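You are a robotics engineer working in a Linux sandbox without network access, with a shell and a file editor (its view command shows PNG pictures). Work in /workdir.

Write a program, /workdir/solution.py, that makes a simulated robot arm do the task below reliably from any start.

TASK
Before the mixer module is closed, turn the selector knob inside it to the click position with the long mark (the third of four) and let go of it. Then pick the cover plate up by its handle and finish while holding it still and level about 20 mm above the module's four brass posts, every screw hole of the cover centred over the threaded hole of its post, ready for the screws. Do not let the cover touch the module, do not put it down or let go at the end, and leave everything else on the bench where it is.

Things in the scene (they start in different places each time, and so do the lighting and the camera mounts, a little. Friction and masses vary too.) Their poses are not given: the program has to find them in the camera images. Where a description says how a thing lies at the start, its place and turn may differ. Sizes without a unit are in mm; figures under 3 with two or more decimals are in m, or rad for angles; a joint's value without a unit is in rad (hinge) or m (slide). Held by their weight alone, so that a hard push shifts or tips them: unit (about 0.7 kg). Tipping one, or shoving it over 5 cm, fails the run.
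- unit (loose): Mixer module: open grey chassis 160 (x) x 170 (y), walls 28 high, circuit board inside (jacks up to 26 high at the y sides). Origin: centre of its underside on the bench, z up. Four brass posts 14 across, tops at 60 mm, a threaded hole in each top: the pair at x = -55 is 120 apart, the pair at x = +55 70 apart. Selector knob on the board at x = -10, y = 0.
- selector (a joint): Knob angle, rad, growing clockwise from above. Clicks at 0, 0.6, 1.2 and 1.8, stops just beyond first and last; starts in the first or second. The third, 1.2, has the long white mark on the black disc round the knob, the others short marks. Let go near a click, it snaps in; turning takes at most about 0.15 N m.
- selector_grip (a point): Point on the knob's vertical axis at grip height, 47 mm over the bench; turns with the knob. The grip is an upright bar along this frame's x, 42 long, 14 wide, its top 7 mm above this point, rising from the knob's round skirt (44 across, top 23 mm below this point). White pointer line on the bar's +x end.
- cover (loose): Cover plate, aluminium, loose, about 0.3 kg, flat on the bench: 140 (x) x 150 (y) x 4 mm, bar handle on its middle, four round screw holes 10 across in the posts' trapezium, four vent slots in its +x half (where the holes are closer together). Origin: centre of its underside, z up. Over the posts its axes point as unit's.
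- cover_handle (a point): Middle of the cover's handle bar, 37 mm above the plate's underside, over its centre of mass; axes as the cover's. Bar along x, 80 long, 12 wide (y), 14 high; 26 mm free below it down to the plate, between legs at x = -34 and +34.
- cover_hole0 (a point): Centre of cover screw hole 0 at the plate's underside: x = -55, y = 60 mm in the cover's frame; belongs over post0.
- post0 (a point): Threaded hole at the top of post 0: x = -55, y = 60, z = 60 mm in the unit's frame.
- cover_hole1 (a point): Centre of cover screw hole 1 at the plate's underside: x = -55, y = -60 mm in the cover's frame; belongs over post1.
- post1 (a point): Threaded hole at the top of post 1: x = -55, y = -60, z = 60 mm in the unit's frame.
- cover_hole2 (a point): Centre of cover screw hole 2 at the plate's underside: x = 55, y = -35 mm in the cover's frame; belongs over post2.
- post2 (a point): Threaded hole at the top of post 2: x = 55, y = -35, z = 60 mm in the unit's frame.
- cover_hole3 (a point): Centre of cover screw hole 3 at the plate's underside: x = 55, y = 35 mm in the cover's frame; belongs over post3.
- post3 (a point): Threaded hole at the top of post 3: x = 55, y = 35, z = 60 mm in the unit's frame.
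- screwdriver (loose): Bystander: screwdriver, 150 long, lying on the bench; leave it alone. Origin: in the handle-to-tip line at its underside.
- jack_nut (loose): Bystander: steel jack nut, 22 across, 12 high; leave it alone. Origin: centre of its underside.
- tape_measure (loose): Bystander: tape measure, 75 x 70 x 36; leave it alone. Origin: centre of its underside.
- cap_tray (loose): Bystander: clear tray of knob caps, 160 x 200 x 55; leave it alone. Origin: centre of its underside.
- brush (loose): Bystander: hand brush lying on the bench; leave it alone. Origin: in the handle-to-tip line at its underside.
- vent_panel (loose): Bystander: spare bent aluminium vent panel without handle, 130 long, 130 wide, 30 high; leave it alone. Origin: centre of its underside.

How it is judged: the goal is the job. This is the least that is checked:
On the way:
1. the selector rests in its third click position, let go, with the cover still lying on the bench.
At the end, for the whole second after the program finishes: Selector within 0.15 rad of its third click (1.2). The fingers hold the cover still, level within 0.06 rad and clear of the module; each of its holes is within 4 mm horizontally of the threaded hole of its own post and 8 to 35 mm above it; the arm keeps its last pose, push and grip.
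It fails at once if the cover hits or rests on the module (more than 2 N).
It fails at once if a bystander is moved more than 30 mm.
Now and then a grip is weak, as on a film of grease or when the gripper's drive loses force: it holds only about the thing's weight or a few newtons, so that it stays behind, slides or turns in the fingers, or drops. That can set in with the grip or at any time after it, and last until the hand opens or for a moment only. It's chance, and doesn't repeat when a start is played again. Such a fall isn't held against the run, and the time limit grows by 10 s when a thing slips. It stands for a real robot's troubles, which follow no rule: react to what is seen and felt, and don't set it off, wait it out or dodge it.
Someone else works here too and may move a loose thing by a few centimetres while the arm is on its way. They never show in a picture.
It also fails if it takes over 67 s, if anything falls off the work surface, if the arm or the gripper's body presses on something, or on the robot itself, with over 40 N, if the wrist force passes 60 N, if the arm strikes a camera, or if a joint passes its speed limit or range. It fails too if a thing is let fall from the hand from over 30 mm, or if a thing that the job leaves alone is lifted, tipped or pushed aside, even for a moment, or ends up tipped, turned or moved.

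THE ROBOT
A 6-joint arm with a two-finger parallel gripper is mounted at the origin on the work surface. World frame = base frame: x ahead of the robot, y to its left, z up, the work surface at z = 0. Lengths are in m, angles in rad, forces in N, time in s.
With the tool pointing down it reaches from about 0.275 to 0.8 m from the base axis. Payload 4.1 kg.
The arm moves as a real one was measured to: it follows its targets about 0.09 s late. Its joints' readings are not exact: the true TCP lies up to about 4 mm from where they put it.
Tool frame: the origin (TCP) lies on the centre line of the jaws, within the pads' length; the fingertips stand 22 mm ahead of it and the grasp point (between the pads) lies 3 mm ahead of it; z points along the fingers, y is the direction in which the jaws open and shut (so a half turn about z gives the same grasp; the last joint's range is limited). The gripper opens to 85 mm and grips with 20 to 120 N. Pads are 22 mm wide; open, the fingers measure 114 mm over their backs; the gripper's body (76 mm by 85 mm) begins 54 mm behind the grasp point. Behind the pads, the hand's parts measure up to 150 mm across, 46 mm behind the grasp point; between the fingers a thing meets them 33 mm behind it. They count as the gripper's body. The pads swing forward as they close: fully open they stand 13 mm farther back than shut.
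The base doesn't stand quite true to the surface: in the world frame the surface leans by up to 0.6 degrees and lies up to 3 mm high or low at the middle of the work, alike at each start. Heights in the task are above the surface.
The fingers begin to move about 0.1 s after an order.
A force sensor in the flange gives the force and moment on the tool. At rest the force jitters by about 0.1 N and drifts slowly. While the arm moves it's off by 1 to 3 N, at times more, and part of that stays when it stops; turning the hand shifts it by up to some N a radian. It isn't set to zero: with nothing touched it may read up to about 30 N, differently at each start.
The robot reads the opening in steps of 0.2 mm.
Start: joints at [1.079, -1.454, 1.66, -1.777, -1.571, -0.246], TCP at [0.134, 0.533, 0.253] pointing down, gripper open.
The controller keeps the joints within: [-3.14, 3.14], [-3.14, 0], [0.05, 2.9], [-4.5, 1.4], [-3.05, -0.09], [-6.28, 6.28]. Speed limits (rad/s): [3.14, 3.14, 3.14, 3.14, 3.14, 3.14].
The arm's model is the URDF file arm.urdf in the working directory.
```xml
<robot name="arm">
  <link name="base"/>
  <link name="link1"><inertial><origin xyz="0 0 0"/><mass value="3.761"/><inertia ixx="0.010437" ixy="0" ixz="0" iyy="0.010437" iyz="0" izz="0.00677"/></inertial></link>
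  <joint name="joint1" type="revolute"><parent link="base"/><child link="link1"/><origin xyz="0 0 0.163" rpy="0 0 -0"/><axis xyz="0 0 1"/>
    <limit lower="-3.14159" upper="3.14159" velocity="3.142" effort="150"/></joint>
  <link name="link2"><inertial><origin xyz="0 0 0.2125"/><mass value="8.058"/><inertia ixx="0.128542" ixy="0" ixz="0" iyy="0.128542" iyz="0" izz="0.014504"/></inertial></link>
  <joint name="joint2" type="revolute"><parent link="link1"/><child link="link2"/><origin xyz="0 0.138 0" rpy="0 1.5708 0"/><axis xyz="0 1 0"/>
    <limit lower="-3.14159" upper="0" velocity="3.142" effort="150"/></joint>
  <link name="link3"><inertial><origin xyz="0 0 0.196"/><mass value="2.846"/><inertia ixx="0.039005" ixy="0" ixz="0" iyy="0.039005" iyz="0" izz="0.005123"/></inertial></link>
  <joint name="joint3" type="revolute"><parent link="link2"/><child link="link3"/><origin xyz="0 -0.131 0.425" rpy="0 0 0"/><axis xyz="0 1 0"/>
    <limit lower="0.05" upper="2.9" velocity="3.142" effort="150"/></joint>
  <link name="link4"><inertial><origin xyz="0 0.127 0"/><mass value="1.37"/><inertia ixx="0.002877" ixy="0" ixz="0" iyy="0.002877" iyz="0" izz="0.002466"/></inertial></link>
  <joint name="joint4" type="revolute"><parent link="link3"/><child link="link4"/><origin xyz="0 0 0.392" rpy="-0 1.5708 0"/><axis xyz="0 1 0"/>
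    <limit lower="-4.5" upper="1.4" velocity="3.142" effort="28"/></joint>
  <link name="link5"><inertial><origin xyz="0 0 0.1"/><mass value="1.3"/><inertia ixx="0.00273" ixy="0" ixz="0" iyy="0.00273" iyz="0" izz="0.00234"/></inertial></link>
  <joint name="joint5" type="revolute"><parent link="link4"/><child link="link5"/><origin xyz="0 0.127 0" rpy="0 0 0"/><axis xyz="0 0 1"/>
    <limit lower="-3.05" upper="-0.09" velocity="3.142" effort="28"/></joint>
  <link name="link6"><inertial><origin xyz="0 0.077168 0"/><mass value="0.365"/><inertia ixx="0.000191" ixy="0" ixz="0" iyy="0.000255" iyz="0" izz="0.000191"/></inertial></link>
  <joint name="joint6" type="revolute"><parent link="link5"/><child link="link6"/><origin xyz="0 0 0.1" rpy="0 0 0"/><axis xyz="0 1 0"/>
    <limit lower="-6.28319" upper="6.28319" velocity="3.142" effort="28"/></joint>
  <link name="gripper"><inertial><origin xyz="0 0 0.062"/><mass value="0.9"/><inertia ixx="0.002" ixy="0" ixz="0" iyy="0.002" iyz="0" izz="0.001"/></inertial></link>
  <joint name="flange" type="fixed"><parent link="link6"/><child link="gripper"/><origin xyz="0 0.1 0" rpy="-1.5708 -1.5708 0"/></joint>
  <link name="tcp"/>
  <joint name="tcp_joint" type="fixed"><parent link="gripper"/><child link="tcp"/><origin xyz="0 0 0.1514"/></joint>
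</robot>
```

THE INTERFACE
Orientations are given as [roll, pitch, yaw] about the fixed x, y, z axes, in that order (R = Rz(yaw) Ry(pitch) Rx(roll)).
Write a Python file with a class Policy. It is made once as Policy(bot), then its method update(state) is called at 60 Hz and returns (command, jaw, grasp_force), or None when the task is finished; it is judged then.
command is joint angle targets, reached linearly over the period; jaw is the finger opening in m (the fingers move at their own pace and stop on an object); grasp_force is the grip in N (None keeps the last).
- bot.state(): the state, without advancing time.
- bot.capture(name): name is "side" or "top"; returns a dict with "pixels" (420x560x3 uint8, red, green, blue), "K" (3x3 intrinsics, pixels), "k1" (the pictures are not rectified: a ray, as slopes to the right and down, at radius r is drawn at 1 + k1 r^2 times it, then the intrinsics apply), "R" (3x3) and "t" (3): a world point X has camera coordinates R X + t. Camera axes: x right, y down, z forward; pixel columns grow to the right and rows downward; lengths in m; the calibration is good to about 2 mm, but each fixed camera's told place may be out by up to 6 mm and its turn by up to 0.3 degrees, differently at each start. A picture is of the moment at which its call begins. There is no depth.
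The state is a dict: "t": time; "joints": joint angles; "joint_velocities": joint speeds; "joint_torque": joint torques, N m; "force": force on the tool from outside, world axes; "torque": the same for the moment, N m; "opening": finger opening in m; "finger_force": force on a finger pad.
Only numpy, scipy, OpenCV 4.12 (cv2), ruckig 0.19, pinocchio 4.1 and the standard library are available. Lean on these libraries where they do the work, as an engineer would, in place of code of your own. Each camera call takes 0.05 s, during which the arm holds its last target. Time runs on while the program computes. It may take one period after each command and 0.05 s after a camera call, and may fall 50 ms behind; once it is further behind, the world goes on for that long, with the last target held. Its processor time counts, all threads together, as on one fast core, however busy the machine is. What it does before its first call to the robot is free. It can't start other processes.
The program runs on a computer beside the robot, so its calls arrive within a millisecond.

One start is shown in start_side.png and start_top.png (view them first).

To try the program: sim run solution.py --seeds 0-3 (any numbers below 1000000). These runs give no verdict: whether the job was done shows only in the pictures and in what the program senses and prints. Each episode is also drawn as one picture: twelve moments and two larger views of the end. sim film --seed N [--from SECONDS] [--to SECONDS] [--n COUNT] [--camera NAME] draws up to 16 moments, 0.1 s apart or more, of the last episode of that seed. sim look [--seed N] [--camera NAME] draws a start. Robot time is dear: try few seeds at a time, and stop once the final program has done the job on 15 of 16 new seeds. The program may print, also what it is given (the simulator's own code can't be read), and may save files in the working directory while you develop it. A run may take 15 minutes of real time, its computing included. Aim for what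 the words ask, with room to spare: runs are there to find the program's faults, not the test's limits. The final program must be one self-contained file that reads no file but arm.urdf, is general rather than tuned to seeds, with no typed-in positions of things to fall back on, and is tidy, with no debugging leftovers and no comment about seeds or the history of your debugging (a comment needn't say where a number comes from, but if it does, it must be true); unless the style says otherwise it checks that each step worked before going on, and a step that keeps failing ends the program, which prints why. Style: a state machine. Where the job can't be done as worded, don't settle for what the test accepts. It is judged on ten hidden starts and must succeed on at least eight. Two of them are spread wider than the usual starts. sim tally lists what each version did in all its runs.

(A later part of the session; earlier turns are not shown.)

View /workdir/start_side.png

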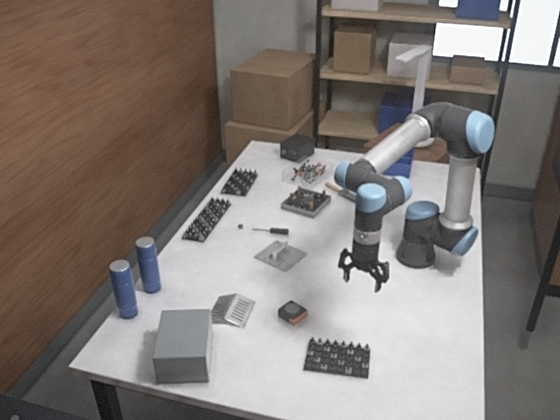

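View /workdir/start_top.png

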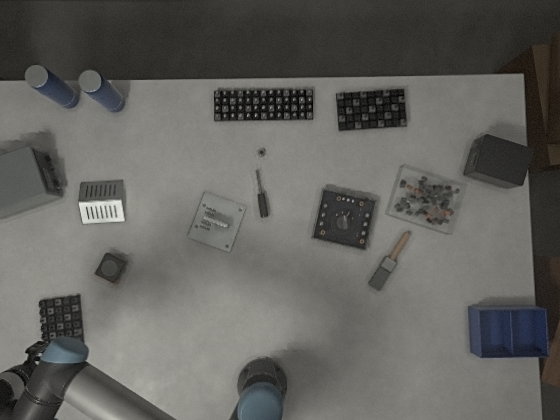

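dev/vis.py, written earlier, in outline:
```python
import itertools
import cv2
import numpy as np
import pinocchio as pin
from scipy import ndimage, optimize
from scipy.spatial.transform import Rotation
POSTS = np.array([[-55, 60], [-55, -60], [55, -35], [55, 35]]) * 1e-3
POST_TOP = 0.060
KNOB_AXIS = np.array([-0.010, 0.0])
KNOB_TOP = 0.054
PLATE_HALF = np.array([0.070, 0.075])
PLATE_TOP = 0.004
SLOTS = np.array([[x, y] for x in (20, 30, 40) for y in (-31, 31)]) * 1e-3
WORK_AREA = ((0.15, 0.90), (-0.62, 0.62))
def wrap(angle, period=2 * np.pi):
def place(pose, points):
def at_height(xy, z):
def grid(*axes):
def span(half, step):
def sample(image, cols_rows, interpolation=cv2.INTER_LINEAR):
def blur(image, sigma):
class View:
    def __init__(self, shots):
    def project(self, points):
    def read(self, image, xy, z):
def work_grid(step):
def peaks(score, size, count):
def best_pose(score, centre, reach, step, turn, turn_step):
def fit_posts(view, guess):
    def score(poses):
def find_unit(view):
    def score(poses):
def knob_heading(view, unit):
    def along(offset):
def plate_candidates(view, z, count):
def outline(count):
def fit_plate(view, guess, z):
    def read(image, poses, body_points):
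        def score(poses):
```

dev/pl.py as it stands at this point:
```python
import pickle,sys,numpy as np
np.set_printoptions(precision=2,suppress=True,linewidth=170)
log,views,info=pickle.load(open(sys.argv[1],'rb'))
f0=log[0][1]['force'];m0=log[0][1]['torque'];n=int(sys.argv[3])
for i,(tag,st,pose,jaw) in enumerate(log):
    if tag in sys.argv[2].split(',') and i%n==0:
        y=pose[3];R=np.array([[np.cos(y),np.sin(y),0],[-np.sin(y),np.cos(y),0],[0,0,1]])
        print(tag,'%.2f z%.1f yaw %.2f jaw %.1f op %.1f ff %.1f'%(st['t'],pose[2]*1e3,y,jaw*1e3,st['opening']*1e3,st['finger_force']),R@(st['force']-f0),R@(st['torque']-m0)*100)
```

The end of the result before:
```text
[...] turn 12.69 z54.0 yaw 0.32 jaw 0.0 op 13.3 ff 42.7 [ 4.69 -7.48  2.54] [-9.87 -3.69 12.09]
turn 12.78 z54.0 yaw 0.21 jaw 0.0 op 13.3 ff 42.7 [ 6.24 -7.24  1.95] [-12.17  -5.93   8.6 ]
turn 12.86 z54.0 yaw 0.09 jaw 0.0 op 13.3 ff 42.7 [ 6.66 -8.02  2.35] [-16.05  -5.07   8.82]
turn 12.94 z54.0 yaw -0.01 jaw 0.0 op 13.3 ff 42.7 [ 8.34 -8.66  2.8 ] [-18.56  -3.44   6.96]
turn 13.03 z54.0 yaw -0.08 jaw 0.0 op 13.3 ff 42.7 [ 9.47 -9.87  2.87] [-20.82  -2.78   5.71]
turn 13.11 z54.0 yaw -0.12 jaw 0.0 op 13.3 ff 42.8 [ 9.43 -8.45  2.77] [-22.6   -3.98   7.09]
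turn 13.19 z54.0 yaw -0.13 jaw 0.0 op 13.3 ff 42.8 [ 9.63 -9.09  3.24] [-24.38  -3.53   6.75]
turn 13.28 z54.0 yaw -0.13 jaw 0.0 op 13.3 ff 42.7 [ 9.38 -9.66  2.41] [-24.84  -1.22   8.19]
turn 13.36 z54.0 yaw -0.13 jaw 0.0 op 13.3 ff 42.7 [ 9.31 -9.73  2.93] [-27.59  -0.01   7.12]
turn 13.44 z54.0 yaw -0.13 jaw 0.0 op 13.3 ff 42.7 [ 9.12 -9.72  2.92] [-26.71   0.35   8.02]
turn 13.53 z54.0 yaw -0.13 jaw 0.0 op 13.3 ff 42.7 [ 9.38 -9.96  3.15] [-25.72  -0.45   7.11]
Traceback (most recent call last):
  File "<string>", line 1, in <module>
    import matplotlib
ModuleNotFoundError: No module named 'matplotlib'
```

```bash
cd /workdir; cat > dev/sheet.py <<'E'
import sys;sys.path.insert(0,'dev')
from vis import *
import pickle
names=sys.argv[1].split(',');rows=[]
for f in sys.argv[2:]:
    log,views,info=pickle.load(open(f,'rb'));row=[]
    for n in names:
        d=views[n]
        for c in('top','side'):
            v=View(d[c]);p=v.project(np.r_[d['pose'][:2],max(d['pose'][2]-.07,.02)])
            a=cv2.getRectSubPix(v.rgb,(96,96),tuple(map(float,p)));a=cv2.resize(a,None,fx=5,fy=5,interpolation=cv2.INTER_CUBIC)
            row.append(np.clip(a*(1.5 if c=='top' else 1.1),0,255).astype('u1')[...,::-1])
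    rows.append(np.hstack(row))
cv2.imwrite('/tmp/s.png',np.vstack(rows))
E
python3 dev/sheet.py high,final data/d_*.pkl; cp /tmp/s.png /tmp/s1.png;python3 dev/sheet.py knobhover,coverhover data/d_*.pkl;  python3 dev/pl.py data/d_518_307.pkl grip2,lift,carry,lower 8
```

View /tmp/s1.png

View /tmp/s.png

```text
grip2 19.00 z41.0 yaw -0.34 jaw 0.0 op 50.0 ff 0.0 [ 11.79 -10.38  -0.36] [-41.41 -26.6   -5.23]
grip2 19.13 z41.0 yaw -0.34 jaw 0.0 op 41.6 ff 0.0 [12.19 -9.62  0.23] [-41.58 -29.74  -5.41]
grip2 19.27 z41.0 yaw -0.34 jaw 0.0 op 21.6 ff 0.0 [11.97 -9.54  0.16] [-40.88 -28.22  -3.98]
grip2 19.40 z41.0 yaw -0.34 jaw 0.0 op 10.4 ff 81.0 [11.94 -9.9   1.93] [-31.33 -28.74  -7.22]
grip2 19.53 z41.0 yaw -0.34 jaw 0.0 op 10.4 ff 81.0 [11.94 -9.69  1.91] [-34.41 -30.16  -4.59]
grip2 19.67 z41.0 yaw -0.34 jaw 0.0 op 10.4 ff 81.0 [11.77 -9.59  1.94] [-33.34 -30.4   -6.3 ]
grip2 19.80 z41.0 yaw -0.34 jaw 0.0 op 10.4 ff 81.0 [11.97 -9.37  2.06] [-32.8  -29.3   -5.73]
grip2 19.93 z41.0 yaw -0.34 jaw 0.0 op 10.4 ff 81.0 [11.89 -9.48  1.76] [-33.22 -29.59  -4.59]
lift 20.27 z42.7 yaw -0.34 jaw 0.0 op 10.4 ff 80.7 [12.23 -9.79 -1.37] [-33.69 -32.15  -8.88]
lift 20.40 z54.0 yaw -0.34 jaw 0.0 op 10.4 ff 80.4 [11.72 -9.51 -2.84] [-41.56 -28.03  -6.38]
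lift 20.53 z60.0 yaw -0.34 jaw 0.0 op 10.4 ff 80.4 [11.97 -9.87 -1.5 ] [-41.27 -30.42  -5.57]
lift 20.67 z60.0 yaw -0.34 jaw 0.0 op 10.4 ff 80.4 [12.06 -9.32 -2.83] [-40.37 -29.05  -5.32]
lift 20.80 z60.0 yaw -0.34 jaw 0.0 op 10.4 ff 80.4 [12.05 -9.51 -2.72] [-38.39 -29.42  -5.65]
lift 20.93 z60.0 yaw -0.34 jaw 0.0 op 10.4 ff 80.4 [12.03 -9.49 -2.88] [-40.88 -28.54  -4.82]
lift 21.07 z60.0 yaw -0.34 jaw 0.0 op 10.4 ff 80.4 [11.89 -9.42 -2.7 ] [-41.88 -31.33  -5.79]
lift 21.40 z64.0 yaw -0.34 jaw 0.0 op 10.4 ff 80.4 [11.98 -8.95 -3.44] [-42.21 -29.64  -5.28]
lift 21.53 z88.1 yaw -0.34 jaw 0.0 op 10.4 ff 80.4 [10.22 -9.56 -4.31] [-42.1  -28.17  -5.45]
lift 21.67 z124.7 yaw -0.34 jaw 0.0 op 10.4 ff 80.4 [11.44 -8.53 -3.8 ] [-41.21 -31.6   -5.6 ]
lift 21.80 z150.2 yaw -0.34 jaw 0.0 op 10.4 ff 80.4 [11.92 -9.1  -0.89] [-41.47 -30.61  -4.33]
lift 21.93 z155.0 yaw -0.34 jaw 0.0 op 10.4 ff 80.5 [12.   -9.33  0.13] [-41.27 -27.9   -5.48]
lift 22.07 z155.0 yaw -0.34 jaw 0.0 op 10.4 ff 80.5 [12.03 -9.48 -2.25] [-41.13 -29.16  -5.23]
lift 22.20 z155.0 yaw -0.34 jaw 0.0 op 10.4 ff 80.5 [11.87 -9.5  -2.71] [-42.93 -28.06  -4.78]
carry 22.53 z155.0 yaw -0.34 jaw 0.0 op 10.4 ff 80.5 [11.89 -9.63 -2.68] [-45.16 -30.41  -5.67]
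carry 22.67 z155.0 yaw -0.34 jaw 0.0 op 10.4 ff 80.4 [ 12.33 -11.65  -2.13] [-69.66 -35.37  -4.4 ]
carry 22.80 z155.0 yaw -0.35 jaw 0.0 op 10.4 ff 80.4 [ 12.05 -11.72  -3.12] [-69.09 -39.37  -4.55]
carry 22.93 z155.0 yaw -0.36 jaw 0.0 op 10.4 ff 80.4 [10.2  -8.97 -1.16] [-62.36 -44.26  -5.12]
carry 23.07 z155.0 yaw -0.37 jaw 0.0 op 10.4 ff 80.4 [ 10.73 -10.29   0.96] [-40.58 -40.38  -4.75]
carry 23.20 z155.0 yaw -0.38 jaw 0.0 op 10.4 ff 80.4 [10.57 -9.74 -1.96] [-37.99 -39.03  -6.38]
carry 23.33 z155.0 yaw -0.39 jaw 0.0 op 10.4 ff 80.4 [12.56 -8.6  -1.63] [-35.89 -39.75  -5.61]
carry 23.47 z155.0 yaw -0.39 jaw 0.0 op 10.4 ff 80.4 [ 12.61 -10.78  -2.64] [-22.84 -23.88  -4.93]
carry 23.60 z155.0 yaw -0.40 jaw 0.0 op 10.4 ff 80.4 [12.74 -7.69 -1.95] [-22.01 -13.48  -5.46]
carry 23.73 z155.0 yaw -0.40 jaw 0.0 op 10.4 ff 80.4 [11.36 -8.73 -1.84] [-23.91 -12.05  -5.78]
carry 23.87 z155.0 yaw -0.40 jaw 0.0 op 10.4 ff 80.4 [12.25 -9.36 -2.35] [-36.54 -25.51  -4.67]
carry 24.00 z155.0 yaw -0.40 jaw 0.0 op 10.4 ff 80.4 [12.62 -9.81 -2.53] [-42.6  -31.37  -5.6 ]
carry 24.13 z155.0 yaw -0.40 jaw 0.0 op 10.4 ff 80.4 [12.93 -9.6  -2.63] [-42.   -31.49  -7.66]
carry 24.27 z155.0 yaw -0.40 jaw 0.0 op 10.4 ff 80.4 [12.75 -9.62 -2.45] [-42.92 -32.47  -6.21]
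lower 24.60 z154.0 yaw -0.40 jaw 0.0 op 10.4 ff 80.4 [12.92 -9.6  -2.19] [-42.07 -33.51  -6.02]
lower 24.73 z143.3 yaw -0.40 jaw 0.0 op 10.4 ff 80.4 [ 11.7  -10.28  -1.04] [-39.9  -30.56  -6.89]
lower 24.87 z130.0 yaw -0.40 jaw 0.0 op 10.4 ff 80.4 [12.11 -9.35 -2.19] [-39.82 -33.43  -6.25]
lower 25.00 z121.3 yaw -0.40 jaw 0.0 op 10.4 ff 80.4 [ 12.11 -10.25  -3.02] [-39.69 -32.42  -5.82]
lower 25.13 z121.0 yaw -0.40 jaw 0.0 op 10.4 ff 80.4 [12.57 -9.38 -2.38] [-38.01 -32.83  -5.56]
lower 25.27 z121.0 yaw -0.40 jaw 0.0 op 10.4 ff 80.4 [12.57 -9.56 -2.21] [-41.23 -30.84  -4.51]
lower 25.40 z121.0 yaw -0.40 jaw 0.0 op 10.4 ff 80.4 [12.56 -9.56 -2.06] [-40.01 -32.37  -4.67]
lower 25.53 z121.0 yaw -0.40 jaw 0.0 op 10.4 ff 80.4 [12.31 -9.35 -1.84] [-39.27 -31.65  -7.06]
```

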